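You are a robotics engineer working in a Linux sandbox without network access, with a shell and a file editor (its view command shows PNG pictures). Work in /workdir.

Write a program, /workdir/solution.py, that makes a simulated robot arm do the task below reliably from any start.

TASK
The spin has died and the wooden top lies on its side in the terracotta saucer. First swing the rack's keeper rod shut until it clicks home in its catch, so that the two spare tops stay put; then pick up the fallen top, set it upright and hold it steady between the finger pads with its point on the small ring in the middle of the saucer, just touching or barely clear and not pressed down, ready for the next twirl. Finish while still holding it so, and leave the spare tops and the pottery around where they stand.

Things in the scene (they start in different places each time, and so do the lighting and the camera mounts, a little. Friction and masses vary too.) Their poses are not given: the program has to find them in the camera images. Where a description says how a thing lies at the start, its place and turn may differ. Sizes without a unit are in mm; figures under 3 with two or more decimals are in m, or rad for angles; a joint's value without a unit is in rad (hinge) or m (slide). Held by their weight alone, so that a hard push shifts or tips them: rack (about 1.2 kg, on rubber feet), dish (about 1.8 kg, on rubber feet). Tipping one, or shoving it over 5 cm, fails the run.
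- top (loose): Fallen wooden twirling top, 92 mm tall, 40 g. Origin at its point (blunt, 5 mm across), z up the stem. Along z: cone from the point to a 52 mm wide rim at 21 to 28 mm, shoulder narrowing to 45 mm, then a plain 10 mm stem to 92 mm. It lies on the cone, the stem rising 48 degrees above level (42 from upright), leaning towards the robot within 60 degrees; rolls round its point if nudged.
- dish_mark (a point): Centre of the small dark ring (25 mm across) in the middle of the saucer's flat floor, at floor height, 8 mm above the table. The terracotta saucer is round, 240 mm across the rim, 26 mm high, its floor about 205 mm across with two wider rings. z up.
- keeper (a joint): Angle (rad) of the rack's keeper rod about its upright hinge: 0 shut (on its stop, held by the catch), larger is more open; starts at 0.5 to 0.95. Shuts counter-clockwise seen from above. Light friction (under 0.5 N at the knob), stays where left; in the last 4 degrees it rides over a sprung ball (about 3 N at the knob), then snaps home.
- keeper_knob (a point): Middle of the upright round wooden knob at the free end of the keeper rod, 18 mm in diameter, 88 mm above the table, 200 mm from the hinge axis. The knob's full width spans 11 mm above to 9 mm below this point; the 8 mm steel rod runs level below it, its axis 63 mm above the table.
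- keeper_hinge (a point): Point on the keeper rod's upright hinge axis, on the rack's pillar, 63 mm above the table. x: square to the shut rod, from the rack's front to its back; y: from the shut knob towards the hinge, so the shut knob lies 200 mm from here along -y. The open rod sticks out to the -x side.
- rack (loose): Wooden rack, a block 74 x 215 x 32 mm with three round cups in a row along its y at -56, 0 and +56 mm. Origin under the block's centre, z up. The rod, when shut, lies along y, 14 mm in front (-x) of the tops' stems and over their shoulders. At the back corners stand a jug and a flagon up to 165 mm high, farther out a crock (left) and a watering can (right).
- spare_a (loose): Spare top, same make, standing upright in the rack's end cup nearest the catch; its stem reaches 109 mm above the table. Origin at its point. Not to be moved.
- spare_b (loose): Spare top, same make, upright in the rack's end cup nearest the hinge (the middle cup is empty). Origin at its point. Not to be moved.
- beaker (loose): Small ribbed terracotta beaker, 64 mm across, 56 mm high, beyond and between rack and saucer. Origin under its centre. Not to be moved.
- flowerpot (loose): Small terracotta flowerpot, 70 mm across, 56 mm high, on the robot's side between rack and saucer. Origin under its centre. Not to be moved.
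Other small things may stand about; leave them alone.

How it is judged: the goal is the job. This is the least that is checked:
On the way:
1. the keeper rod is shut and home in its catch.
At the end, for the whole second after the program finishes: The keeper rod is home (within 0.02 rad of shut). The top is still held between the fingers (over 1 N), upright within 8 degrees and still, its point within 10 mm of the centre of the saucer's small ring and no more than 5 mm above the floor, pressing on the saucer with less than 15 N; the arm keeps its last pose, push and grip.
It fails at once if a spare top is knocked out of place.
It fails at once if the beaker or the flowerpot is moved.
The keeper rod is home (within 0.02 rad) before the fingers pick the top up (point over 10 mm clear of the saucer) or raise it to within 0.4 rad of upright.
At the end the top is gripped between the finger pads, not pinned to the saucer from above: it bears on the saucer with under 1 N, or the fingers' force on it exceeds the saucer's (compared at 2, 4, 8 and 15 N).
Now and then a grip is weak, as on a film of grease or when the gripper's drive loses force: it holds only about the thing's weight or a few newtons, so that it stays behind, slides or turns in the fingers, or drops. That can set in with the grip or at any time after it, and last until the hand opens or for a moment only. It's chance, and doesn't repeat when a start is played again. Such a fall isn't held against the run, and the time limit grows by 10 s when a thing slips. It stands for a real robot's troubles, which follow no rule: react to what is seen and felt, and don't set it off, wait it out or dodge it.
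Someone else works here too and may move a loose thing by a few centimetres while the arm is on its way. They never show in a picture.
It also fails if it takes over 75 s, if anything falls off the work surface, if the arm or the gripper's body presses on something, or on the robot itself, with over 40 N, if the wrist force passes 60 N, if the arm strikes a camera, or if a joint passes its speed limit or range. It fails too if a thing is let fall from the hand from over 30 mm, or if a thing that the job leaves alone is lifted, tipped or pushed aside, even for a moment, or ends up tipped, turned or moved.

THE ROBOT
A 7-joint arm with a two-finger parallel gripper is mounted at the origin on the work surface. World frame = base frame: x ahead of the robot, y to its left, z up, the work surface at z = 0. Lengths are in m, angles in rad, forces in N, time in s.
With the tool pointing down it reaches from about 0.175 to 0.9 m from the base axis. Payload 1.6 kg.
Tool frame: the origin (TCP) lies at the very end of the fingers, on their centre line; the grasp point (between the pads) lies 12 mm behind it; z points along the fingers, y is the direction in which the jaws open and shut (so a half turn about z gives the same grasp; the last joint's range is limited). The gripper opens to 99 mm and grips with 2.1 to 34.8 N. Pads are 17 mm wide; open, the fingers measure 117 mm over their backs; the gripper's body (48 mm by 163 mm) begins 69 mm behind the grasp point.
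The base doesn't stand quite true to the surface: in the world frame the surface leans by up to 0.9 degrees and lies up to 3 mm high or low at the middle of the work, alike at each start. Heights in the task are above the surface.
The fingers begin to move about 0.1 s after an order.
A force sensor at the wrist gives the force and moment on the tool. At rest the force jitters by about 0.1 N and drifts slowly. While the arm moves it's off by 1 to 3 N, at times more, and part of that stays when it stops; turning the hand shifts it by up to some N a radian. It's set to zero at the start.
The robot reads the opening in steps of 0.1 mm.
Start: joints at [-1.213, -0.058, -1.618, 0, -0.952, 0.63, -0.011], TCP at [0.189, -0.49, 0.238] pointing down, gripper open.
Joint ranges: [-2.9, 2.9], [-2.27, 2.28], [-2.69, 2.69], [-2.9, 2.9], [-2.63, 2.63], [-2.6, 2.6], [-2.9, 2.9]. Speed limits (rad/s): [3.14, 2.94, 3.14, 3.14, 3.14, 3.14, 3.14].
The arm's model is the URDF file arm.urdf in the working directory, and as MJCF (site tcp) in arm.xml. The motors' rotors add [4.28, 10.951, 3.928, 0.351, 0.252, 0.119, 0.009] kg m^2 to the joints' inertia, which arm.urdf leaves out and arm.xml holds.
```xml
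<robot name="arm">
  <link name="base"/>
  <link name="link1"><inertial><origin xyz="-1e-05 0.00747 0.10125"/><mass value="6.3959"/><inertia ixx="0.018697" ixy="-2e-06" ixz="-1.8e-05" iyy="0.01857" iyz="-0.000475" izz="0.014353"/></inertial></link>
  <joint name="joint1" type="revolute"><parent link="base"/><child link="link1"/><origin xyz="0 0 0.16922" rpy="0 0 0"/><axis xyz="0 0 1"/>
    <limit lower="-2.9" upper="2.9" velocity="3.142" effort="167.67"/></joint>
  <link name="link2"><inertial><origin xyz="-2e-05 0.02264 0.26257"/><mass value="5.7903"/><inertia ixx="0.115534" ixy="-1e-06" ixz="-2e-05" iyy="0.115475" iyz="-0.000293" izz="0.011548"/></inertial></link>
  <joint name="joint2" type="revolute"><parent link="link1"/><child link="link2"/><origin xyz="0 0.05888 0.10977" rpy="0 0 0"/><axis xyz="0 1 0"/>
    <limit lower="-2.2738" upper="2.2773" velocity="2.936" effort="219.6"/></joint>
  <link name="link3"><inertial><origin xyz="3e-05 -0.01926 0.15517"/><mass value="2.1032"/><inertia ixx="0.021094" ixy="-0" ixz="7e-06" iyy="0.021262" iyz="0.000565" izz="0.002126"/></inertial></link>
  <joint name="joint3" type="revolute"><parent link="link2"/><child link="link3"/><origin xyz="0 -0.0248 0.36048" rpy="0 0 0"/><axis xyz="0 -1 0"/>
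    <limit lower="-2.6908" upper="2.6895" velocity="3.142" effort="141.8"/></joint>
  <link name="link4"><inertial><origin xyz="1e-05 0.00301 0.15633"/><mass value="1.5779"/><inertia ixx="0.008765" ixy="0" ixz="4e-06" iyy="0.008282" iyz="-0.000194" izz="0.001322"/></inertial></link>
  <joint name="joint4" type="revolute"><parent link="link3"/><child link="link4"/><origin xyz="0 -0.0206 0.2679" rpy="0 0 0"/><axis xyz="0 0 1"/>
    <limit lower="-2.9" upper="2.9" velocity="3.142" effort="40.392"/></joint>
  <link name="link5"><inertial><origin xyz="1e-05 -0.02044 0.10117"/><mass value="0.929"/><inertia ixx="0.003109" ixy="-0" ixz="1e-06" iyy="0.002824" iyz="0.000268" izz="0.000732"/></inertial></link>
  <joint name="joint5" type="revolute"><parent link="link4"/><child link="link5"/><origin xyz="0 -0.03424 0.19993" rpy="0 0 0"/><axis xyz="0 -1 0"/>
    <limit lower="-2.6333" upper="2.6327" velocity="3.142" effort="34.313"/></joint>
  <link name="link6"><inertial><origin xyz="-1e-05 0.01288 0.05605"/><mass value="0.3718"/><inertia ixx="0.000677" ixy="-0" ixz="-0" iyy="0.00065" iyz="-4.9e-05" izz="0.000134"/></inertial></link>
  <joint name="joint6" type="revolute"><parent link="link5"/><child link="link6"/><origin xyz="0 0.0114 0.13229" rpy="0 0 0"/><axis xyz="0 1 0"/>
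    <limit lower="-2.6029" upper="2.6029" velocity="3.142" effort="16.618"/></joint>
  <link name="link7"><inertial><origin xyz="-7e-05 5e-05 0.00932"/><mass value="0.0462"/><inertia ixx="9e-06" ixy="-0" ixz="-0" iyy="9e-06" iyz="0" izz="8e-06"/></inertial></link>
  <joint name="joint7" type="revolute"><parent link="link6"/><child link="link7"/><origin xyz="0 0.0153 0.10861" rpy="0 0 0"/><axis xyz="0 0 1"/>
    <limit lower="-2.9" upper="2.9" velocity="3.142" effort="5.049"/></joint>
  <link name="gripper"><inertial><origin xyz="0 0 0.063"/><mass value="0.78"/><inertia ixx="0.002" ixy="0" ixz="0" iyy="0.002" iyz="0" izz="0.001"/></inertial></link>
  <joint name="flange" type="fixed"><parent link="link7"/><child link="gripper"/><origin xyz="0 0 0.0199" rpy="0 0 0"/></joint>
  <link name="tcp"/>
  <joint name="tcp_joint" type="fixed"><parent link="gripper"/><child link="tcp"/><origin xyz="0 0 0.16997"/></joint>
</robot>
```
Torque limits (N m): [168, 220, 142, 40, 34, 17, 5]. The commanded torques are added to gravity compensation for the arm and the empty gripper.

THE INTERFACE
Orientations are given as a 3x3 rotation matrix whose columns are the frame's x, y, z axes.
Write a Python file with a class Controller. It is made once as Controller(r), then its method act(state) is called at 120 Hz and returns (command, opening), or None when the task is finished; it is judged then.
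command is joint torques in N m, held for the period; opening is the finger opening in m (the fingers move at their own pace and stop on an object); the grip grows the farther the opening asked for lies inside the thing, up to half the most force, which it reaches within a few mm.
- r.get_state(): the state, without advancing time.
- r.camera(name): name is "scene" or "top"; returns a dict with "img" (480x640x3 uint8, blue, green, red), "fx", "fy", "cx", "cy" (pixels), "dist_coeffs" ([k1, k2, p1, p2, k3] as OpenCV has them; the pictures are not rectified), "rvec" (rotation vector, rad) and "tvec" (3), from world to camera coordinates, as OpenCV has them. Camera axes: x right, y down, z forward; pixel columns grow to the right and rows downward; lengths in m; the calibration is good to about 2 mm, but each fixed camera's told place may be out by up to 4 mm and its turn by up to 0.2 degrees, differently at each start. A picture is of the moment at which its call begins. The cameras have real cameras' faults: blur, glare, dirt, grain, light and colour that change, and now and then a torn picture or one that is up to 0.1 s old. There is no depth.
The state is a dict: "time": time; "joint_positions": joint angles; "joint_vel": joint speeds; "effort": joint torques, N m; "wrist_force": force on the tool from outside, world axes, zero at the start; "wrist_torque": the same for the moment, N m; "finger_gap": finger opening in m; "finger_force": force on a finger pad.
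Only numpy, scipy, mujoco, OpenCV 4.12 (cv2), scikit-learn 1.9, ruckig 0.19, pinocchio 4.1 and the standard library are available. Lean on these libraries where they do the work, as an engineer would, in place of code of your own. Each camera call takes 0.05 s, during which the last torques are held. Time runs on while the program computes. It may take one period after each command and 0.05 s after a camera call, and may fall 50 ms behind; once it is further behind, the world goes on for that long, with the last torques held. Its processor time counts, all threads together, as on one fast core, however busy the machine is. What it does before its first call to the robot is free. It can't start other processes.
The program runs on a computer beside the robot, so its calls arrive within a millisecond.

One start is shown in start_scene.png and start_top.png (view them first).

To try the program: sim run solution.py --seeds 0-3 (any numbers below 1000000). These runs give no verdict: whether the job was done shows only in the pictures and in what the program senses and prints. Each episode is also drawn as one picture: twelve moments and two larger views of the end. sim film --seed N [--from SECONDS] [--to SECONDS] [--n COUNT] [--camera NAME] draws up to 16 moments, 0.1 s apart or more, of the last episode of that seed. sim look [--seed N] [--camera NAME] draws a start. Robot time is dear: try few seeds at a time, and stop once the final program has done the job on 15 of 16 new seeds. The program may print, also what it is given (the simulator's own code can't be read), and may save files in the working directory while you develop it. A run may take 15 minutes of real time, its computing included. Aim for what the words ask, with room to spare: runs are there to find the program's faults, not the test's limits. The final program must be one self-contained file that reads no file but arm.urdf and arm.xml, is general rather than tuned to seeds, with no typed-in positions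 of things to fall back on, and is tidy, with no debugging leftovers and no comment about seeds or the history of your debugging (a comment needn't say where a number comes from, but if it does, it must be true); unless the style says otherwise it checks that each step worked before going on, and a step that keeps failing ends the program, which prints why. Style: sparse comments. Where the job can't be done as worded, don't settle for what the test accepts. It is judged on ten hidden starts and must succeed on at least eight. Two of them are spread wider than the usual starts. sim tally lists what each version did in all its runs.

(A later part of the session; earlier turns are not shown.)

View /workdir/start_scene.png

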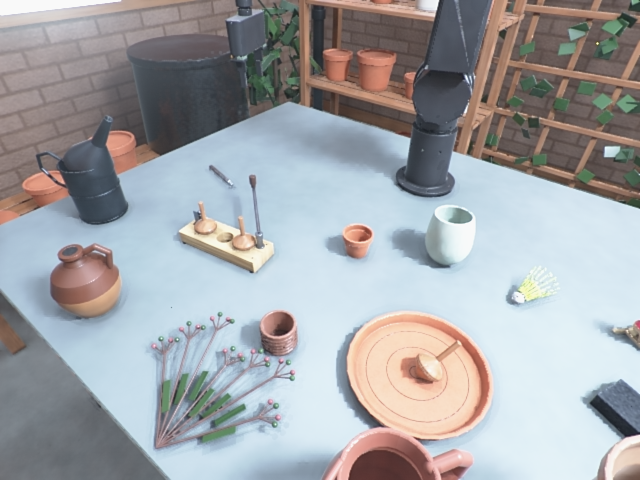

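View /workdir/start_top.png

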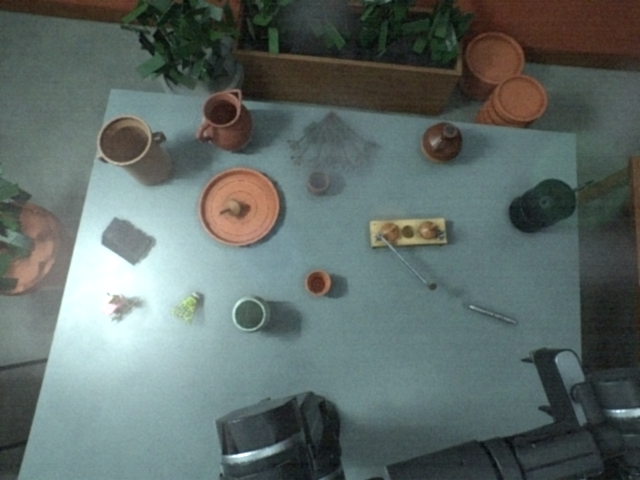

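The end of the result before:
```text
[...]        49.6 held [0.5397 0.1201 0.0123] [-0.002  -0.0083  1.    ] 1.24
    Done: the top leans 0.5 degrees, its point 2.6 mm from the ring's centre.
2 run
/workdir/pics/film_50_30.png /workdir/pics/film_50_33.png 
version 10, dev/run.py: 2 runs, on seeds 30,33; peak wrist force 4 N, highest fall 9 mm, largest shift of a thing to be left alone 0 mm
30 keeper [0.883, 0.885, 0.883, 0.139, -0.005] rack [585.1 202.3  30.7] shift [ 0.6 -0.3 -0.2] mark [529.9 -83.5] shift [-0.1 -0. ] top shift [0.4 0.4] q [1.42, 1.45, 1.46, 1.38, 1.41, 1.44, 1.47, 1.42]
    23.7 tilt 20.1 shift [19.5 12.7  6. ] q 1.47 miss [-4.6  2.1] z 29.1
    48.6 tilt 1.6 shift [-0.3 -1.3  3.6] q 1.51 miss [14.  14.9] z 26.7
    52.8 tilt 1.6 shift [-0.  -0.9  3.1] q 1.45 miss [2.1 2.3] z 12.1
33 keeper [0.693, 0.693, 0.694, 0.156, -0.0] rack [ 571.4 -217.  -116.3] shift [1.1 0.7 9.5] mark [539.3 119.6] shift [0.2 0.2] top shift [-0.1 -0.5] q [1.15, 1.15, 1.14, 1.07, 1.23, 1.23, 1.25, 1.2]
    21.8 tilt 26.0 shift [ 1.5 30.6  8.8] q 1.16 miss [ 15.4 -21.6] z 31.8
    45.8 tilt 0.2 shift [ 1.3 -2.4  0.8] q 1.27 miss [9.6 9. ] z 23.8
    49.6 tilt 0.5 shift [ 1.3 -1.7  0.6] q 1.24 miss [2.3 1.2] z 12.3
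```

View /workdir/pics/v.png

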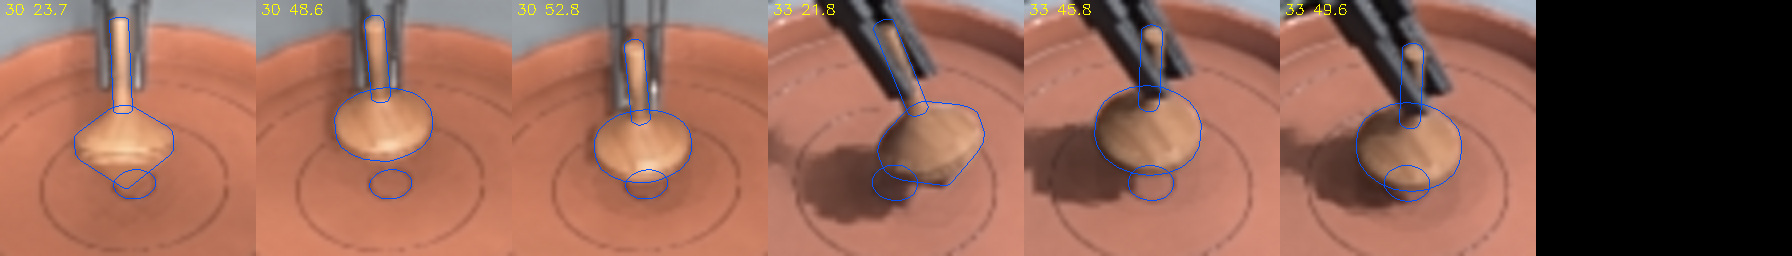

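```bash
cd /workdir && cat dev/part_vision.py dev/part_arm.py dev/part_task.py | diff - solution.py; wc solution.py; cat -n solution.py | sed -n 1,420p
```

```bash
cd /workdir && cat -n solution.py | sed -n '421,$p'
```

```text
  850  4856 39253 solution.py
     1	"""Shut the rack's keeper rod, then stand the fallen top on the saucer's ring and hold it there."""
     2	from collections import deque
     3	from itertools import product
     4	
     5	import cv2
     6	import mujoco
     7	import numpy as np
     8	from scipy.ndimage import map_coordinates
     9	from scipy.optimize import least_squares
    10	from scipy.spatial.transform import Rotation
    11	
    12	cv2.setNumThreads(1)
    13	
    14	DT = 1 / 120
    15	UP = np.array([0.0, 0.0, 1.0])
    16	
    17	# Shapes; round things are lists of (height, radius).
    18	FLOOR = 0.008
    19	SAUCER = ((-0.004, 0.113), (0.016, 0.121))
    20	RINGS = (0.0115, 0.0505, 0.0853)
    21	BODY = ((0.0, 0.0025), (0.021, 0.026), (0.028, 0.026), (0.043, 0.007))
    22	STEM = ((0.043, 0.005), (0.092, 0.005))
    23	BELLY = 0.0245
    24	LEAN = np.radians(42)
    25	KNOB = ((0.068, 0.005), (0.079, 0.009), (0.099, 0.009))
    26	ROD, ROD_HEIGHT = 0.200, 0.063
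    27	HINGE = np.array([-0.014, 0.092, 0.0])
    28	CUPS = np.array([[0.0, -0.056, 0.017], [0.0, 0.056, 0.017]])
    29	BLOCK = ((-0.037, 0.037), (-0.1075, 0.1075), (0.004, 0.032))
    30	
    31	PAD_DEPTH, PAD_HALF_WIDTH = 0.012, 0.0085
    32	PUSH_HEIGHT, PUSH_GAP = 0.077, 0.007
    33	GRIP_ALONG, GRIP_GAP = 0.070, 0.045
    34	TRAVEL_HEIGHT = 0.16
    35	CARRY, CLEAR = 0.015, 0.0008
    36	
    37	
    38	class Failure(Exception):
    39	    pass
    40	
    41	
    42	# ---------------------------------------------------------------- geometry
    43	
    44	def unit(v):
    45	    return v / np.linalg.norm(v)
    46	
    47	
    48	def turn(vector):
    49	    return Rotation.from_rotvec(vector).as_matrix()
    50	
    51	
    52	def turn_between(R_from, R_to):
    53	    return Rotation.from_matrix(R_to @ R_from.T).as_rotvec()
    54	
    55	
    56	def turn_onto(a, b):
    57	    """The shortest rotation vector that takes direction a onto b."""
    58	    return Rotation.align_vectors([b], [a])[0].as_rotvec()
    59	
    60	
    61	def heading(angle):
    62	    return np.array([np.cos(angle), np.sin(angle), 0.0])
    63	
    64	
    65	def bearing(vector):
    66	    return np.arctan2(vector[1], vector[0])
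    67	
    68	
    69	def leaning(azimuth, tilt):
    70	    return np.sin(tilt) * heading(azimuth) + np.cos(tilt) * UP
    71	
    72	
    73	def box(spans):
    74	    return np.array([(x, y, z) for x in spans[0] for y in spans[1] for z in spans[2]])
    75	
    76	
    77	def lathe(profile, origin, axis=UP, sides=20):
    78	    u = unit(np.array([1.0, 0, 0]) - axis[0] * axis)
    79	    angles = np.arange(sides) * 2 * np.pi / sides
    80	    ring = np.outer(np.cos(angles), u) + np.outer(np.sin(angles), np.cross(axis, u))
    81	    return np.vstack([origin + h * axis + r * ring for h, r in profile])
    82	
    83	
    84	def top_parts(point, axis):
    85	    return [lathe(BODY, point, axis), lathe(STEM, point, axis)]
    86	
    87	
    88	def saucer_parts(mark):
    89	    return [lathe(SAUCER, mark, sides=48)]
    90	
    91	
    92	def lying(x, y, azimuth):
    93	    """Point and axis of a top that lies on its cone."""
    94	    return np.array([x, y, FLOOR + BODY[0][1] * np.sin(LEAN)]), leaning(azimuth, LEAN)
    95	
    96	
    97	def on_rack(rack, points):
    98	    return points @ turn(rack[2] * UP).T + (rack[0], rack[1], 0)
    99	
   100	
   101	def rack_parts(rack):
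   102	    return [on_rack(rack, box(BLOCK))] + [p for cup in on_rack(rack, CUPS) for p in top_parts(cup, UP)]
   103	
   104	
   105	def on_rod(rack, angle, radius=ROD):
   106	    return on_rack(rack, HINGE - radius * np.array([np.sin(angle), np.cos(angle), 0]))
   107	
   108	
   109	def hand_parts(p, R, gap):
   110	    """Convex outlines, a little oversize, of the fingers and of the gripper's body and wrist."""
   111	    near = gap / 2 - 0.005
   112	    fingers = [np.vstack([box(((-0.012, 0.012), (s * near, s * (near + 0.012)), (0.003, 0.0))),
   113	                          box(((-0.014, 0.014), (s * near, s * (near + 0.020)), (-0.08, -0.082)))]) for s in (-1, 1)]
   114	    ends = [lathe(((-0.076, 0.027), (-0.15, 0.027)), np.array([0, y, 0])) for y in (-0.059, 0.059)]
   115	    body = [np.vstack(ends), lathe(((-0.15, 0.03), (-0.26, 0.045)), np.zeros(3))]
   116	    return [[part @ R.T + p for part in parts] for parts in (fingers, body)]
   117	
   118	
   119	# ---------------------------------------------------------------- vision
   120	
   121	def blur(image, sigma):
   122	    return cv2.GaussianBlur(image, (0, 0), sigma)
   123	
   124	
   125	def at(image, px):
   126	    return image[px[:, 1], px[:, 0]]
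   127	
   128	
   129	def peak(score):
   130	    """Sub-pixel (row, column) of the maximum."""
   131	    i, j = np.unravel_index(score[1:-1, 1:-1].argmax(), np.subtract(score.shape, 2))
   132	    lines = score[i:i + 3, j + 1], score[i + 1, j:j + 3]
   133	    return np.array([i, j]) + 1 + [np.clip((a - c) / min(2 * (a - 2 * b + c), -1e-12), -1, 1) for a, b, c in lines]
   134	
   135	
   136	class View:
   137	    """A trimmed mean of several pictures from one camera, with the hand masked out but for what shows between the fingers."""
   138	
   139	    def __init__(self, shots, hand=((), ())):
   140	        c = shots[0]
   141	        stack = np.array([s["img"] for s in shots])
   142	        self.img = (stack.sum(0, dtype=np.float32) - stack.max(0) - stack.min(0)) / (len(shots) - 2)
   143	        self.K = np.array([[c["fx"], 0, c["cx"]], [0, c["fy"], c["cy"]], [0, 0, 1.0]])
   144	        self.dist, self.rvec, self.tvec = (np.asarray(c[k], float) for k in ("dist_coeffs", "rvec", "tvec"))
   145	        self.R = turn(self.rvec)
   146	        self.eye = -self.R.T @ self.tvec
   147	        b, g, r = cv2.split(self.img)
   148	        self.warmth = (r - b) / (r + b + 10)
   149	        self.light = np.log((b + g + r) / 3 + 5)
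   150	        fingers, body = (self.mask([part for part in parts if self.faces(part)], 0) for parts in hand)
   151	        if fingers.any():
   152	            colour = blur(r - b, 0.6)
   153	            fingers &= colour < np.percentile(colour[fingers > 0], 25) + 22
   154	        self.free = 1 - (body | fingers)
   155	
   156	    def faces(self, points):
   157	        local = points @ self.R.T + self.tvec
   158	        return np.all(np.hypot(local[:, 0], local[:, 1]) < 1.3 * local[:, 2])
   159	
   160	    def project(self, points):
   161	        points = np.asarray(points, float).reshape(-1, 3)
   162	        return cv2.projectPoints(points, self.rvec, self.tvec, self.K, self.dist)[0][:, 0]
   163	
   164	    def unproject(self, pixel, height):
   165	        xy = cv2.undistortPoints(np.array([[pixel]], float), self.K, self.dist)[0, 0]
   166	        ray = self.R.T @ np.append(xy, 1)
   167	        return self.eye + ray * (height - self.eye[2]) / ray[2]
   168	
   169	    def plan(self, image, corner, step, shape):
   170	        """The image laid on a level plane; rows count along x and columns along y from the corner."""
   171	        H = np.column_stack([self.R[:, 1] * step, self.R[:, 0] * step, self.R @ corner + self.tvec])
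   172	        maps = cv2.initUndistortRectifyMap(self.K, self.dist, np.linalg.inv(H), np.eye(3), shape[::-1], cv2.CV_32FC1)
   173	        return cv2.remap(image, *maps, cv2.INTER_LINEAR, borderMode=cv2.BORDER_REPLICATE)
   174	
   175	    def sample(self, image, points):
   176	        return cv2.remap(image, self.project(points)[None].astype(np.float32), None, cv2.INTER_LINEAR)[0]
   177	
   178	    def mask(self, parts, margin):
   179	        mask = np.zeros(self.warmth.shape, np.uint8)
   180	        for part in parts:
   181	            hull = cv2.convexHull(self.project(part).round().astype(np.int32))
   182	            cv2.fillConvexPoly(mask, hull, 1)
   183	            cv2.polylines(mask, [hull], True, 1, 2 * margin + 1)
   184	        return mask
   185	
   186	    def pixels(self, parts, margin):
   187	        """Unhidden pixels (column, row) in or near the parts."""
   188	        found = cv2.findNonZero(self.mask(parts, margin) & self.free)
   189	        if found is None or len(found) < 30:
   190	            raise Failure("the thing sought is hidden or out of the picture")
   191	        return found[:, 0]
   192	
   193	    def distance(self, parts, px):
   194	        """Signed distance in pixels from the outline of a union of convex parts."""
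   195	        best = np.full(len(px), np.inf)
   196	        for part in parts:
   197	            uv = self.project(part)
   198	            hull = uv[cv2.convexHull(uv.astype(np.float32), returnPoints=False)[:, 0]]
   199	            edge = np.roll(hull, -1, 0) - hull
   200	            normal = edge[:, ::-1] * (1, -1) / (np.hypot(*edge.T)[:, None] + 1e-12)
   201	            best = np.minimum(best, (normal @ px.T - (normal * hull).sum(1)[:, None]).max(0))
   202	        return best
   203	
   204	
   205	def survey(views):
   206	    """Rough saucer centre and rack pose (x, y, yaw) from the warm-coloured patches on the table."""
   207	    step, shape, corner = 0.005, (150, 240), np.array([0.15, -0.6, 0.028])
   208	    warm, weight = 0, 1e-3
   209	    for view in views:
   210	        w, free = (view.plan(image, corner, step, shape) for image in (view.warmth, view.free))
   211	        warm, weight = warm + free * np.clip((w - np.median(w[20:110, 40:200])) / 0.2, 0, 1), weight + free
   212	    warm = (warm / weight).astype(np.float32)
   213	    X, Y = np.mgrid[-31:32, -31:32] * step
   214	
   215	    def match(inside, around):
   216	        around = around & ~inside
   217	        return cv2.filter2D(warm, -1, inside / inside.sum() - around / around.sum(), borderType=cv2.BORDER_REPLICATE)
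   218	
   219	    score = match(np.hypot(X, Y) < 0.12, np.hypot(X, Y) < 0.15)
   220	    if score.max() < 0.3:
   221	        raise Failure("the saucer was not found")
   222	    cell = peak(score)
   223	    cv2.circle(warm, tuple(int(v) for v in cell[::-1]), int(0.13 / step), 0, -1)
   224	    found = []
   225	    for yaw in np.radians(np.arange(-60, 61, 5)):
   226	        u, v = abs(X * np.cos(yaw) + Y * np.sin(yaw)), abs(Y * np.cos(yaw) - X * np.sin(yaw))
   227	        score = match((u < 0.04) & (v < 0.11), (u < 0.07) & (v < 0.135))
   228	        found.append((score.max(), *(corner[:2] + step * peak(score)), yaw))
   229	    if max(found)[0] < 0.2:
   230	        raise Failure("the rack was not found")
   231	    return np.append(corner[:2] + step * cell, FLOOR), np.array(max(found)[1:])
   232	
   233	
   234	def fit_outline(view, shape, pose, scale, margins):
   235	    """Fit a warm-coloured shape against the grey table; also returns the share of pixels that agree."""
   236	    for margin in margins:
   237	        px = view.pixels(shape(pose), margin)
   238	        d = view.distance(shape(pose), px)
   239	        px, d = px[d > -margin], d[d > -margin]
   240	        warm = at(view.warmth, px)
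   241	        if min(np.sum(d > 2), np.sum(d < -2)) < 8:
   242	            return pose, 0.0
   243	        table = np.median(warm[d > 2])
   244	        thing = np.percentile(warm[d < -2], 30 if margin < 10 else 60)
   245	        seen = np.clip((warm - table) / max(thing - table, 0.02), 0, 1)
   246	        fit = least_squares(lambda p: 0.5 - 0.5 * np.tanh(4 / margin * view.distance(shape(p), px)) - seen, pose,
   247	                            x_scale=scale, loss="soft_l1", f_scale=0.3, ftol=1e-3, max_nfev=12)
   248	        pose = fit.x
   249	    return pose, np.mean(abs(fit.fun) < 0.5)
   250	
   251	
   252	def find_rack(view, guess):
   253	    rack, quality = fit_outline(view, rack_parts, guess, (1, 1, 10), (14, 8, 5))
   254	    return rack if quality > 0.9 else None
   255	
   256	
   257	def find_mark(view, guess):
   258	    """Centre of the saucer's floor: from its outline, refined on the rings where they show."""
   259	    xy, quality = fit_outline(view, lambda p: saucer_parts(np.append(p, FLOOR)), guess[:2], (1, 1), (14, 6))
   260	    if quality < 0.85:
   261	        return None
   262	    mark, step, half, reach = np.append(xy, FLOOR), 0.001, 90, 6
   263	    n = half + reach
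   264	    lines = np.clip(blur(view.light, 1.5) - view.light, -0.03, 0.03) * view.free
   265	    lines = view.plan(lines, mark - (n * step, n * step, 0), step, (2 * n + 1, 2 * n + 1))
   266	    radius = np.hypot(*np.mgrid[-half:half + 1, -half:half + 1]) * step
   267	    rings = sum(np.exp(-((radius - r) / 0.0012) ** 2) for r in RINGS).astype(np.float32)
   268	    score = cv2.matchTemplate(lines, rings, cv2.TM_CCOEFF_NORMED)
   269	    shift = peak(score) - reach
   270	    if score.max() > 0.08 and abs(shift).max() < reach - 1:
   271	        mark[:2] += shift * step
   272	    return mark
   273	
   274	
   275	def find_keeper(view, rack):
   276	    """Keeper angle, from the dark warm knob at the end of the thin rod."""
   277	    angles = np.arange(-0.06, 1.25, 0.005)
   278	    knobs, hinge = np.array([on_rod(rack, a) for a in angles]), on_rack(rack, HINGE)
   279	    size = KNOB[-1][1] * view.K[0, 0] / np.linalg.norm(view.eye - knobs[len(knobs) // 2])
   280	    brown = view.warmth - 0.3 * view.light
   281	    spot = blur(brown, 0.5 * size) - blur(brown, 1.6 * size)
   282	    line = blur(np.minimum(abs(blur(view.light, 0.7) - blur(view.light, 2.5)), 0.1), 0.8)
   283	    rod = [view.sample(line, hinge + s * (knobs - hinge) + ROD_HEIGHT * UP) for s in np.linspace(0.4, 0.9, 11)]
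   284	    score = view.sample(spot, knobs + 0.085 * UP) + np.median(rod, 0)
   285	    if score.max() < 0.08:
   286	        raise Failure("the knob can't be made out")
   287	    rough = angles[score.argmax()]
   288	    (fine,), quality = fit_outline(view, lambda a: [lathe(KNOB, on_rod(rack, a[0]))], [rough], [1], [4])
   289	    return fine if quality > 0.85 and abs(fine - rough) < 0.025 else rough
   290	
   291	
   292	def wood_map(view, mark, picture):
   293	    """How much each pixel looks like the top's yellowish wood (1) rather than saucer or table (0)."""
   294	    inner = view.pixels([lathe(((0.0, 0.1),), mark)], 0)
   295	    b, g, r = cv2.split(blur(picture, 0.6))
   296	    hue, level = (g - b) / np.maximum(r - b, 8), np.log(b + g + 10)
   297	    levels, hues = at(level, inner).astype(float), at(hue, inner)
   298	    keep = np.ones(len(inner), bool)
   299	    for _ in range(3):
   300	        trend = np.polyfit(levels[keep], hues[keep], 1)
   301	        rest = hues - np.polyval(trend, levels)
   302	        keep = abs(rest - np.median(rest)) < 3.5 * np.median(abs(rest - np.median(rest))) + 0.005
   303	    excess = hue - np.polyval(trend, np.clip(level, *np.percentile(levels[keep], (1, 99)))).astype(np.float32)
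   304	    warm = np.clip(view.warmth / np.median(at(view.warmth, inner)) * 4 - 0.6, 0, 1)
   305	    inside = cv2.erode(view.mask(saucer_parts(mark), 0), np.ones((5, 5), np.uint8))
   306	    size = BODY[1][1] * view.K[0, 0] / np.linalg.norm(view.eye - mark)
   307	
   308	    def contrast():
   309	        return max(blur(np.clip(excess, 0, 0.3) * warm * inside * view.free, 0.4 * size).max(), 0.04)
   310	
   311	    # Glare tints parts of the saucer, so compare each pixel with the bare saucer around it.
   312	    bare = (excess < 0.4 * contrast()) & (warm > 0.99) & (inside & view.free > 0)
   313	    bare = cv2.erode(bare.astype(np.float32), np.ones((3, 3)))
   314	    excess -= blur(bare * excess.clip(-0.3), 0.6 * size) / (blur(bare, 0.6 * size) + 0.03)
   315	    return np.clip(excess / (0.8 * contrast()) + 0.5 * (1 - inside), 0, 1) * warm
   316	
   317	
   318	def edges(image, knee):
   319	    """Edge direction as (cos, sin) of its doubled angle, scaled by a strength that levels off above the knee."""
   320	    gx, gy = cv2.Sobel(image, -1, 1, 0, scale=1 / 8), cv2.Sobel(image, -1, 0, 1, scale=1 / 8)
   321	    return np.dstack([gx * gx - gy * gy, 2 * gx * gy]) / (gx * gx + gy * gy + knee ** 2)[..., None]
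   322	
   323	
   324	def soft_best(values, scores):
   325	    return np.average(values, weights=np.exp((np.array(scores) - max(scores)) / 4))
   326	
   327	
   328	class TopFinder:
   329	    """Slides outlines of the top over the saucer, scoring wood colour inside them and edges along them."""
   330	
   331	    PAD = 150
   332	
   333	    def __init__(self, view, mark):
   334	        self.view, self.mark = view, mark
   335	        self.scale = np.linalg.norm(view.eye - mark) / view.K[0, 0]
   336	        # The camera compresses highlights, and where it clips the saucer's red, colour says little.
   337	        picture = view.img + 0.0135 * np.maximum(view.img - 200, 0) ** 2
   338	        clipped = np.mean(at(view.img, view.pixels(saucer_parts(mark), 0))[:, 2] > 247)
   339	        wood = max(1 - 1.5 * clipped, 0.25) * (2 * wood_map(view, mark, picture) - 1) * view.free
   340	        lines = edges(blur(np.log(picture[..., 0] + picture[..., 1] + 20), 0.6), 0.012)
   341	        lines *= cv2.erode(view.free, np.ones((3, 3), np.uint8))[..., None]
   342	        self.evidence = np.pad(np.dstack([wood, lines]).astype(np.float32), ((self.PAD,) * 2, (self.PAD,) * 2, (0, 0)))
   343	
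   344	    def compare(self, point, axis, reach):
   345	        """What a top in this pose would show, and the evidence up to `reach` pixels around it."""
   346	        view, parts = self.view, top_parts(point, axis)
   347	        uv = view.project(np.vstack(parts))
   348	        corner = uv.min(0).astype(int) - 3
   349	        width, height = uv.max(0).astype(int) + 5 - corner
   350	        px = np.mgrid[:height, :width][::-1].reshape(2, -1).T + corner
   351	        body, stem = (view.distance([part], px).reshape(height, width).astype(np.float32) for part in parts)
   352	        outline = border = np.minimum(body, stem)
   353	        if unit(view.eye - point) @ axis > 0.85:
   354	            border = np.where(abs(stem) < abs(outline), stem, outline)
   355	        lines = 1.5 * edges(border, 0.3) * np.exp(-(border / 0.8) ** 2)[..., None]
   356	        x, y = np.maximum(corner + self.PAD - reach, 0)
   357	        return (np.dstack([0.5 - 0.5 * np.tanh(outline), lines]),
   358	                self.evidence[y:y + height + 2 * reach, x:x + width + 2 * reach])
   359	
   360	    def match(self, point, axis, reach):
   361	        """The best score within reach, and the pixel shift that gives it."""
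   362	        template, seen = self.compare(point, axis, reach)
   363	        score = cv2.matchTemplate(seen, template, cv2.TM_CCORR)
   364	        row, column = peak(score)
   365	        return map_coordinates(score, [[row], [column]])[0], np.array([column, row]) - reach
   366	
   367	    def quality(self, point, axis):
   368	        """Agreement of the unhidden part with the picture: up to 1 for colour plus up to 1 for edges."""
   369	        template, seen = self.compare(point, axis, 0)
   370	        template = template * seen[..., 1:].any(2, keepdims=True)
   371	        colour, *lines = (template * seen).sum((0, 1))
   372	        return colour / (template[..., 0].sum() + 20) + sum(lines) / (np.hypot(*template.T[1:]).sum() + 20)
   373	
   374	    def fallen(self):
   375	        """Point and axis of the top that lies in the saucer."""
   376	        view = self.view
   377	
   378	        def attempt(belly, azimuth, reach):
   379	            point, axis = lying(*(belly - BELLY * leaning(azimuth, LEAN))[:2], azimuth)
   380	            score, shift = self.match(point, axis, reach)
   381	            return score, azimuth, *(view.unproject(view.project(point)[0] + shift, point[2]) + BELLY * axis)
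   382	
   383	        belly = self.mark
   384	        for step, reach in ((15, int(0.1 / self.scale)), (8, 7)):
   385	            _, azimuth, *belly = max(attempt(belly, a, reach) for a in np.radians(np.arange(0, 360, step)))
   386	        azimuths = azimuth + np.radians(np.arange(-10, 11, 2))
   387	        _, azimuth, *belly = attempt(belly, soft_best(azimuths, [attempt(belly, a, 3)[0] for a in azimuths]), 3)
   388	        return lying(*(belly - BELLY * leaning(azimuth, LEAN))[:2], azimuth)
   389	
   390	    def held(self, point, axis, jaws):
   391	        """Point and axis of the held top, which may have slid, or turned in the plane of the pads."""
   392	        grip = point + GRIP_ALONG * axis
   393	
   394	        def attempt(angle):
   395	            turned = turn(angle * jaws) @ axis
   396	            score, shift = self.match(grip - GRIP_ALONG * turned, turned, 10)
   397	            shift = self.scale * shift @ self.view.R[:2]
   398	            return score - shift @ shift / 0.004 ** 2 - abs(angle) / 0.05, grip - GRIP_ALONG * turned + shift, turned
   399	
   400	        rough = max(np.radians(np.arange(-56, 57, 4)), key=lambda a: attempt(a)[0])
   401	        angles = rough + np.radians(np.arange(-6, 7))
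   402	        return attempt(soft_best(angles, [attempt(a)[0] for a in angles]))[1:]
   403	
   404	
   405	def true_offset(views, points):
   406	    """Shift from where the first camera sees a point, at its nominal height, to where all agree it is."""
   407	    A, b = np.outer(UP, UP) / 0.004 ** 2, UP * points[0][2] / 0.004 ** 2
   408	    for view, point in zip(views, points):
   409	        if point is None or np.linalg.norm(point - points[0]) > 0.025:
   410	            continue
   411	        ray = unit(point - view.eye)
   412	        across = (np.eye(3) - np.outer(ray, ray)) / 0.003 ** 2
   413	        A, b = A + across, b + across @ point
   414	    return np.linalg.solve(A, b) - points[0]
   415	
   416	
   417	# ---------------------------------------------------------------- motion
   418	
   419	class Arm:
   420	    """Straight-line tool moves under computed-torque control. The moves are generators of commands."""
```

```text
   421	
   422	    OMEGA, STEPS = 28.0, 16
   423	    FRICTION = np.array([1.5, 1.2, 1.0, 0.3, 0.28, 0.11, 0.05])
   424	
   425	    def __init__(self):
   426	        self.model = mujoco.MjModel.from_xml_path("arm.xml")
   427	        self.model.opt.gravity[:] = 0
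   428	        self.data = mujoco.MjData(self.model)
   429	        self.limits = self.model.jnt_range[:, 1]
   430	        self.state = self.q = self.posture = self.p = self.R = self.force = None
   431	        self.qd, self.integral = np.zeros(7), np.zeros(7)
   432	        self.opening = 0.099
   433	
   434	    def sense(self, state):
   435	        self.state = state
   436	        if self.q is None:
   437	            self.q, self.force = np.array(state["joint_positions"]), np.zeros(3)
   438	            self.posture = self.q.copy()
   439	            self.p, self.R = self.pose()
   440	        self.force = self.force + 0.3 * (state["wrist_force"] - self.force)
   441	
   442	    def pose(self, q=None):
   443	        self.data.qpos[:] = self.state["joint_positions"] if q is None else q
   444	        mujoco.mj_kinematics(self.model, self.data)
   445	        return self.data.site_xpos[0].copy(), self.data.site_xmat[0].reshape(3, 3).copy()
   446	
   447	    def inverse(self, q, p, R, steps=2):
   448	        J = np.zeros((6, 7))
   449	        for _ in range(steps):
   450	            here, facing = self.pose(q)
   451	            mujoco.mj_comPos(self.model, self.data)
   452	            mujoco.mj_jacSite(self.model, self.data, J[:3], J[3:], 0)
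   453	            error = np.concatenate([p - here, turn_between(facing, R)])
   454	            pinv = J.T @ np.linalg.inv(J @ J.T + 1e-5 * np.eye(6))
   455	            pull = (self.posture - q) * (0, 0, 0, 0, 1, 1, 0) * min(np.linalg.norm(error), 0.1)
   456	            q = q + pinv @ (error - J @ pull) + pull
   457	        return q
   458	
   459	    def track(self, q):
   460	        if np.any(abs(q) > self.limits - 0.05) or abs(q - self.q).max() > 2.7 * DT:
   461	            raise Failure("the move is beyond the arm's joints")
   462	        qd = (q - self.q) / DT
   463	        qdd = np.clip((qd - self.qd) / DT, -15, 15)
   464	        error = self.q - self.state["joint_positions"]
   465	        self.integral = np.clip(self.integral + 0.2 * self.OMEGA ** 3 * error * DT, -20, 20)
   466	        self.data.qpos[:], self.data.qvel[:] = self.state["joint_positions"], qd
   467	        self.data.qacc[:] = (qdd + self.OMEGA ** 2 * error + self.integral
   468	                             + 1.6 * self.OMEGA * (self.qd - self.state["joint_vel"]))
   469	        mujoco.mj_inverse(self.model, self.data)
   470	        self.q, self.qd = q, qd
   471	        return self.data.qfrc_inverse + self.FRICTION * np.tanh(qd / 0.01), self.opening
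   472	
   473	    def hold(self, seconds):
   474	        """Keep still; returns the mean wrist force over the later half."""
   475	        forces = []
   476	        for _ in range(round(seconds / DT)):
   477	            yield self.track(self.q)
   478	            forces.append(self.state["wrist_force"])
   479	        return np.mean(forces[len(forces) // 2:], 0)
   480	
   481	    def rest(self):
   482	        """Leave the arm to gravity compensation and joint friction, so that it stands while the program thinks."""
   483	        yield from self.hold(0.2)
   484	        yield np.zeros(7), self.opening
   485	
   486	    def follow(self, path, seconds, stop=None, ramp=0.5):
   487	        """Follow path(0..1) -> (p, R), easing over the share `ramp` at both ends. True if stop() cut it short."""
   488	        n = max(round(seconds / DT), 12)
   489	        t = (np.arange(n) + 0.5) / n
   490	        progress = np.cumsum(np.sin(np.pi / 2 * np.minimum(np.minimum(t, 1 - t) / ramp, 1)) ** 2)
   491	        for s in progress / progress[-1]:
   492	            self.p, self.R = path(s)
   493	            yield self.track(self.inverse(self.q, self.p, self.R))
   494	            if stop and stop():
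   495	                while abs(self.qd).max() > 0.02:
   496	                    yield self.track(self.q + DT * self.qd * max(0, 1 - 6 * DT / abs(self.qd).max()))
   497	                self.p, self.R = self.pose(self.q)
   498	                return True
   499	        return False
   500	
   501	    def line(self, p, R):
   502	        p0, R0, twist = self.p, self.R, turn_between(self.R, R)
   503	        return lambda s: (p0 + s * (p - p0), turn(s * twist) @ R0)
   504	
   505	    def rehearse(self, *paths):
   506	        """Joint angles along the paths, without moving."""
   507	        qs = [self.q]
   508	        for path in paths:
   509	            for s in np.linspace(0, 1, self.STEPS + 1)[1:]:
   510	                qs.append(self.inverse(qs[-1], *path(s)))
   511	        return np.array(qs)
   512	
   513	    def pace(self, path):
   514	        """The time in which the path keeps every joint under about 1.8 rad/s."""
   515	        return 2 * self.STEPS * abs(np.diff(self.rehearse(path), axis=0)).max() / 1.8
   516	
   517	    def move(self, p, R=None, speed=0.25, stop=None, ramp=0.5):
   518	        path, length = self.line(p, self.R if R is None else R), np.linalg.norm(p - self.p)
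   519	        seconds = max(length / speed, np.sqrt(length / 0.15), 0.3)
   520	        if R is not None:
   521	            seconds = max(seconds, self.pace(path), np.sqrt(np.linalg.norm(turn_between(self.R, R))))
   522	        return (yield from self.follow(path, seconds, stop, ramp))
   523	
   524	    def rise(self, height, speed=0.15):
   525	        if self.p[2] < height - 0.002:
   526	            yield from self.move(np.append(self.p[:2], height), speed=speed)
   527	
   528	    def bumped(self, limit):
   529	        """A stop condition: the wrist force has changed by more than the limit within 0.4 s."""
   530	        history = deque(maxlen=round(0.4 / DT))
   531	
   532	        def check():
   533	            history.append(self.force)
   534	            return np.linalg.norm(self.force - history[0]) > limit
   535	        return check
   536	
   537	    def fingers(self, opening, speed):
   538	        while self.opening != opening:
   539	            self.opening = float(np.clip(opening, self.opening - speed * DT, self.opening + speed * DT))
   540	            yield self.track(self.q)
   541	        yield from self.hold(0.3)
   542	
   543	
   544	def pointing_down(yaw):
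   545	    return np.column_stack([heading(yaw), heading(yaw - np.pi / 2), -UP])
   546	
   547	
   548	# ---------------------------------------------------------------- the job
   549	
   550	class Catch:
   551	    """A stop condition for the last push: the force rises on the ball, falls as the rod snaps, and rises on the stop."""
   552	
   553	    def __init__(self, arm, zero, direction):
   554	        self.arm, self.zero, self.direction = arm, zero, direction
   555	        self.most, self.clicked = 0.0, False
   556	
   557	    def __call__(self):
   558	        push = (self.zero - self.arm.force) @ self.direction
   559	        self.most = max(self.most, push)
   560	        self.clicked |= self.most > 1.5 and push < 0.35 * self.most
   561	        return push > (1.8 if self.clicked else 5.0)
   562	
   563	
   564	class Controller:
   565	    """Poses are kept as the scene camera sees them; an offset found with both cameras takes them to the world."""
   566	
   567	    def __init__(self, r):
   568	        self.robot, self.arm = r, Arm()
   569	        self.rack = self.rack_offset = self.angle = None
   570	        self.mark = self.mark_offset = self.eye = None
   571	        self.gripped = self.held = None
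   572	        self.job = self.run()
   573	
   574	    def act(self, state):
   575	        self.arm.sense(state)
   576	        try:
   577	            return next(self.job, None)
   578	        except Failure as failure:
   579	            print(f"Giving up: {failure}.")
   580	            return None
   581	
   582	    def run(self):
   583	        yield from self.attempt(self.locate, 4)
   584	        yield from self.attempt(self.shut_keeper, 5)
   585	        yield from self.attempt(self.stand_top, 7)
   586	
   587	    def attempt(self, step, tries):
   588	        for left in range(tries - 1, -1, -1):
   589	            try:
   590	                return (yield from step())
   591	            except Failure as failure:
   592	                if not left:
   593	                    raise
   594	                print(f"{self.arm.state['time']:.1f} s: {failure}; trying again.")
   595	
   596	    def look(self, camera="scene", count=4):
   597	        yield from self.arm.rest()
   598	        shots = [self.robot.camera(camera) for _ in range(count)]
   599	        return View(shots, hand_parts(*self.arm.pose(), self.arm.state["finger_gap"]))
   600	
   601	    def locate(self):
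   602	        views = (yield from self.look("scene")), (yield from self.look("top"))
   603	        mark, rack = survey(views)
   604	        marks, racks = [find_mark(v, mark) for v in views], [find_rack(v, rack) for v in views]
   605	        self.mark, self.rack, self.eye = marks[0], racks[0], views[0].eye
   606	        if self.mark is None or self.rack is None:
   607	            raise Failure("the saucer or the rack can't be made out")
   608	        self.mark_offset = true_offset(views, marks)
   609	        self.rack_offset = true_offset(views, [None if r is None else np.append(r[:2], 0.035) for r in racks])
   610	        self.angle = find_keeper(views[0], self.rack)
   611	
   612	    # The keeper
   613	
   614	    def see_keeper(self):
   615	        """Update the rack's pose and the rod's angle; returns how far the rack has moved."""
   616	        view = yield from self.look()
   617	        rack = find_rack(view, self.rack)
   618	        if rack is None:
   619	            rack = find_rack(view, survey([view])[1])
   620	        if rack is None:
   621	            raise Failure("the rack can't be made out")
   622	        moved = max(np.linalg.norm(on_rod(rack, a) - on_rod(self.rack, a)) for a in (0, 1))
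   623	        self.rack = rack
   624	        self.angle = find_keeper(view, rack)
   625	        return moved
   626	
   627	    def behind_knob(self, angle, height=PUSH_HEIGHT):
   628	        """Tool pose at which the fingers' sides touch the knob when the rod stands at the angle."""
   629	        yaw = self.rack[2] - angle
   630	        p = on_rod(self.rack, angle) + self.rack_offset - (KNOB[-1][1] + PAD_HALF_WIDTH) * heading(yaw)
   631	        return p + height * UP, pointing_down(yaw + np.pi)
   632	
   633	    def shut_keeper(self):
   634	        arm, near = self.arm, 0.13
   635	        yield from arm.rise(0.13)
   636	        arm.opening = PUSH_GAP
   637	        for _ in range(4):
   638	            start = max(self.angle + 0.08, near)
   639	            aim = self.behind_knob(start, 0.13)
   640	            yield from arm.move(*aim)
   641	            yield from self.see_keeper()
   642	            if np.linalg.norm(self.behind_knob(max(self.angle + 0.08, near), 0.13)[0] - aim[0]) < 0.007:
   643	                break
   644	        else:
   645	            raise Failure("the knob won't stay put")
   646	        if (yield from arm.move(*self.behind_knob(start), speed=0.06, stop=arm.bumped(4.0))):
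   647	            raise Failure("the fingers met something behind the knob")
   648	        if start > near:
   649	            if (yield from self.see_keeper()) > 0.005:
   650	                raise Failure("the rack has been moved")
   651	            swing = start - near
   652	            if (yield from arm.follow(lambda s: self.behind_knob(start - s * swing), 0.6 + 2.4 * swing,
   653	                                      arm.bumped(5.0), ramp=0.3)):
   654	                yield from arm.move(arm.p - 0.008 * heading(self.rack[2] - near))
   655	                raise Failure("the rod met something on its way")
   656	            if (yield from self.see_keeper()) > 0.005 or self.angle > near + 0.08:
   657	                raise Failure("the rod hasn't followed the fingers")
   658	        yield from arm.move(*self.behind_knob(near))
   659	        catch = Catch(arm, (yield from arm.hold(0.25)), heading(self.rack[2]))
   660	        yield from arm.follow(lambda s: self.behind_knob(near - s * (near + 0.04)), 3.4, catch, ramp=0.05)
   661	        yield from arm.move(*self.behind_knob(0.08))
   662	        yield from arm.move(*self.behind_knob(0.15, TRAVEL_HEIGHT))
   663	        yield from self.see_keeper()
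   664	        if self.angle > (0.03 if catch.clicked else 0.015):
   665	            raise Failure("the rod is not home")
   666	
   667	    # The top
   668	
   669	    def see_saucer(self):
   670	        view = yield from self.look()
   671	        mark = find_mark(view, self.mark)
   672	        if mark is None or np.linalg.norm(mark - self.mark) > 0.01:
   673	            mark = find_mark(view, survey([view])[0])
   674	        if mark is None:
   675	            raise Failure("the saucer can't be made out")
   676	        self.mark = mark
   677	        return TopFinder(view, mark)
   678	
   679	    def await_rest(self):
   680	        """World point and axis of the fallen top, once two looks agree."""
   681	        before = None
   682	        for _ in range(8):
   683	            finder = yield from self.see_saucer()
   684	            now = finder.fallen()
   685	            if before and apart(now, before) < 0.004 and finder.quality(*now) > 0.35:
   686	                return now[0] + self.mark_offset, now[1]
   687	            before = now
   688	        raise Failure("the top is not seen at rest in the saucer")
   689	
   690	    def has_moved(self, point, axis):
   691	        """Whether what shows of the top past the hand fits another place clearly better."""
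   692	        finder = yield from self.see_saucer()
   693	        was = point - self.mark_offset, axis
   694	        if np.mean(finder.view.sample(finder.view.free, lathe(BODY, *was))) < 0.3:
   695	            return False
   696	        now, as_it_was = finder.fallen(), finder.quality(*was)
   697	        return as_it_was < 0.1 or (apart(now, was) > 0.006 and finder.quality(*now) > 1.35 * as_it_was)
   698	
   699	    def plan_grasp(self, point, axis):
   700	        """Grasp pose, and the spin after which the hand leans away from the camera and from the tall pottery."""
   701	        arm, target = self.arm, self.mark + self.mark_offset
   702	        azimuth, to_camera = bearing(axis), bearing(self.eye - target)
   703	        p = point + GRIP_ALONG * axis - PAD_DEPTH * UP
   704	        # Leaning right at the base would line the wrist up with the forearm, and leaning
   705	        # right away from the camera would hide a turn of the top in the pads.
   706	        by_base = bearing(target) - np.radians(135)
   707	        outer, inner = max(by_base, to_camera - np.radians(125)), min(by_base, to_camera - np.radians(215))
   708	        for side in (outer, by_base) if target[1] > -0.04 else (inner, by_base, outer):
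   709	            short = (side - azimuth) % (2 * np.pi) - np.pi
   710	            spins = [short] if abs(short) < 2 else [short, short - np.copysign(2 * np.pi, short)]
   711	            options = []
   712	            for R, spin in product((pointing_down(azimuth), pointing_down(azimuth + np.pi)), spins):
   713	                qs = arm.rehearse(arm.line(p, R), righting(p, R, point, axis, spin, target))
   714	                if np.all(abs(qs[arm.STEPS:]) < arm.limits - 0.3):
   715	                    options.append((abs(np.diff(qs, axis=0)).max(1).sum(), R, spin))
   716	            if options:
   717	                return p, *min(options, key=lambda option: option[0])[1:]
   718	        raise Failure("the top is out of the arm's reach")
   719	
   720	    def pick_top(self):
   721	        arm = self.arm
   722	        top = yield from self.await_rest()
   723	        arm.opening = GRIP_GAP
   724	        for _ in range(3):
   725	            p, R, spin = self.plan_grasp(*top)
   726	            yield from arm.move(np.append(p[:2], 0.125), R)
   727	            if not (yield from self.has_moved(*top)):
   728	                break
   729	            top = yield from self.await_rest()
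   730	        else:
   731	            raise Failure("the top won't stay put")
   732	        if (yield from arm.move(p, speed=0.07, stop=arm.bumped(4.0))):
   733	            raise Failure("the fingers met something on the way down")
   734	        if (yield from self.has_moved(*top)):
   735	            raise Failure("the top has moved")
   736	        yield from arm.fingers(0.02, 0.08)
   737	        yield from arm.fingers(0.0, 0.03)
   738	        if self.lost() or arm.state["finger_gap"] > 0.014:
   739	            raise Failure("the stem is not firmly between the pads")
   740	        self.gripped = self.held = R.T @ (top[0] - p), R.T @ top[1]
   741	        return spin
   742	
   743	    def lost(self):
   744	        return self.arm.state["finger_gap"] < 0.006 or self.arm.state["finger_force"] < 3.0
   745	
   746	    def top_in_hand(self, p, R):
   747	        return p + R @ self.held[0], R @ self.held[1]
   748	
   749	    def carry(self, spin, target, least):
   750	        """Turn the held top upright, and by `spin` about the vertical, while its point goes to the target."""
   751	        arm = self.arm
   752	        path = righting(arm.p, arm.R, *self.top_in_hand(arm.p, arm.R), spin, target)
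   753	        if (yield from arm.follow(path, max(least, arm.pace(path)), self.lost)):
   754	            raise Failure("the grip has failed")
   755	
   756	    def see_held(self):
   757	        """Update the top's pose in the hand; returns its tilt and where the ring is seen from its point."""
   758	        finder = yield from self.see_saucer()
   759	        view, (p, R) = finder.view, self.arm.pose()
   760	        p = p - self.mark_offset
   761	        expected = p + R @ self.gripped[0], R @ self.gripped[1]
   762	        point, axis = finder.held(*expected, R[:, 1])
   763	        if finder.quality(point, axis) < 0.35 or self.lost():
   764	            raise Failure("the top is not seen between the fingers")
   765	        self.held = R.T @ (point - p), R.T @ axis
   766	        turned = np.degrees(np.linalg.norm(turn_onto(expected[1], axis)))
   767	        if turned > 9 or np.linalg.norm(point - expected[0]) > 0.022:
   768	            raise Failure("the top has slipped in the fingers")
   769	        # Unless it has slipped, the angle at which the top lay is known better than the picture shows it.
   770	        belief = 0.7 if turned > 3 else 0.0
   771	        self.held = self.held[0], unit(belief * self.held[1] + (1 - belief) * self.gripped[1])
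   772	        return np.arccos(min(axis[2], 1)), self.mark - view.unproject(view.project(point)[0], FLOOR + CLEAR)
   773	
   774	    def touch_down(self):
   775	        """Lower the top until it is felt on the floor, then ease it just clear."""
   776	        arm = self.arm
   777	        lowest = arm.p - (self.top_in_hand(arm.p, arm.R)[0][2] - FLOOR - self.mark_offset[2] + 0.012) * UP
   778	        for _ in range(4):
   779	            zero = yield from arm.hold(0.2)
   780	            if not (yield from arm.move(lowest, speed=0.007, ramp=0.05,
   781	                                        stop=lambda: arm.force[2] - zero[2] > 1.3 or self.lost())):
   782	                break
   783	            if self.lost():
   784	                raise Failure("the grip has failed")
   785	            pressed = yield from arm.hold(0.15)
   786	            yield from arm.move(np.append(arm.p[:2], arm.pose()[0][2] + CLEAR))
   787	            if pressed[2] - (yield from arm.hold(0.2))[2] > 0.7:
   788	                return
   789	        raise Failure("the floor was not felt through the top")
   790	
   791	    def let_go(self):
   792	        """Lay a held top down on its cone, open the fingers and withdraw."""
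   793	        arm = self.arm
   794	        if self.held and arm.state["finger_gap"] > 0.006:
   795	            yield from arm.move(arm.p + 0.006 * UP)
   796	            point, axis = self.top_in_hand(arm.p, arm.R)
   797	            if axis[2] > np.cos(np.radians(20)):
   798	                back = turn(turn_onto(axis, leaning(bearing(arm.R[:, 2]), LEAN)))
   799	                yield from arm.move(point + back @ (arm.p - point), back @ arm.R, stop=arm.bumped(5.0))
   800	            yield from arm.hold(0.15)
   801	            drop = max(point[2] - FLOOR - self.mark_offset[2], 0.006)
   802	            yield from arm.move(arm.p - drop * UP, speed=0.015, stop=arm.bumped(2.0))
   803	        self.held = None
   804	        if arm.p[2] < 0.11:
   805	            yield from arm.fingers(GRIP_GAP, 0.1)
   806	            yield from arm.move(arm.p - 0.04 * arm.R[:, 2] + 0.04 * UP)
   807	
   808	    def stand_top(self):
   809	        arm = self.arm
   810	        yield from self.let_go()
   811	        yield from self.stand_aside()
   812	        spin = yield from self.pick_top()
   813	        yield from arm.move(arm.p + CARRY * UP, stop=self.lost)
   814	        yield from self.carry(spin, self.mark + self.mark_offset + CARRY * UP, 2.0)
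   815	        yield from self.see_held()
   816	        target = np.append((self.mark + self.mark_offset)[:2], self.top_in_hand(arm.p, arm.R)[0][2])
   817	        for slack in (1, 1, 1.4):
   818	            yield from self.carry(0, target, 0.7)
   819	            yield from self.touch_down()
   820	            tilt, miss = yield from self.see_held()
   821	            yield from arm.hold(0.1)
   822	            if tilt < slack * np.radians(4) and np.linalg.norm(miss[:2]) < slack * 0.004 and not self.lost():
   823	                print(f"Done: the top leans {np.degrees(tilt):.1f} degrees, "
   824	                      f"its point {1000 * np.linalg.norm(miss[:2]):.1f} mm from the ring's centre.")
   825	                return
   826	            yield from arm.move(arm.p + 0.004 * UP)
   827	            target = self.top_in_hand(arm.p, arm.R)[0] + np.append(miss[:2], 0)
   828	        raise Failure("the top won't stand true on the ring")
   829	
   830	    def stand_aside(self):
   831	        """Bring the hand, pointing down, to the robot's side of the saucer, out of the camera's way."""
   832	        arm = self.arm
   833	        yield from arm.rise(0.125)
   834	        yield from arm.move(np.append(self.mark[:2] - 0.06 * unit(self.mark[:2]), TRAVEL_HEIGHT),
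   835	                            pointing_down(bearing(-self.mark)))
   836	
   837	
   838	def apart(a, b):
   839	    """How far two poses (point, axis) of the top differ, at the point or where it is gripped."""
   840	    return max(np.linalg.norm(a[0] - b[0] + along * (a[1] - b[1])) for along in (0, GRIP_ALONG))
   841	
   842	
   843	def righting(p, R, point, axis, spin, target):
   844	    """Tool path that spins a held top about the vertical, tips it upright and takes its point to the target."""
   845	    tip = turn_onto(axis, UP)
   846	
   847	    def path(s):
   848	        change = turn(spin * s * UP) @ turn(tip * s ** 2)
   849	        return point + s * (target - point) + change @ (p - point), change @ R
   850	    return path
```

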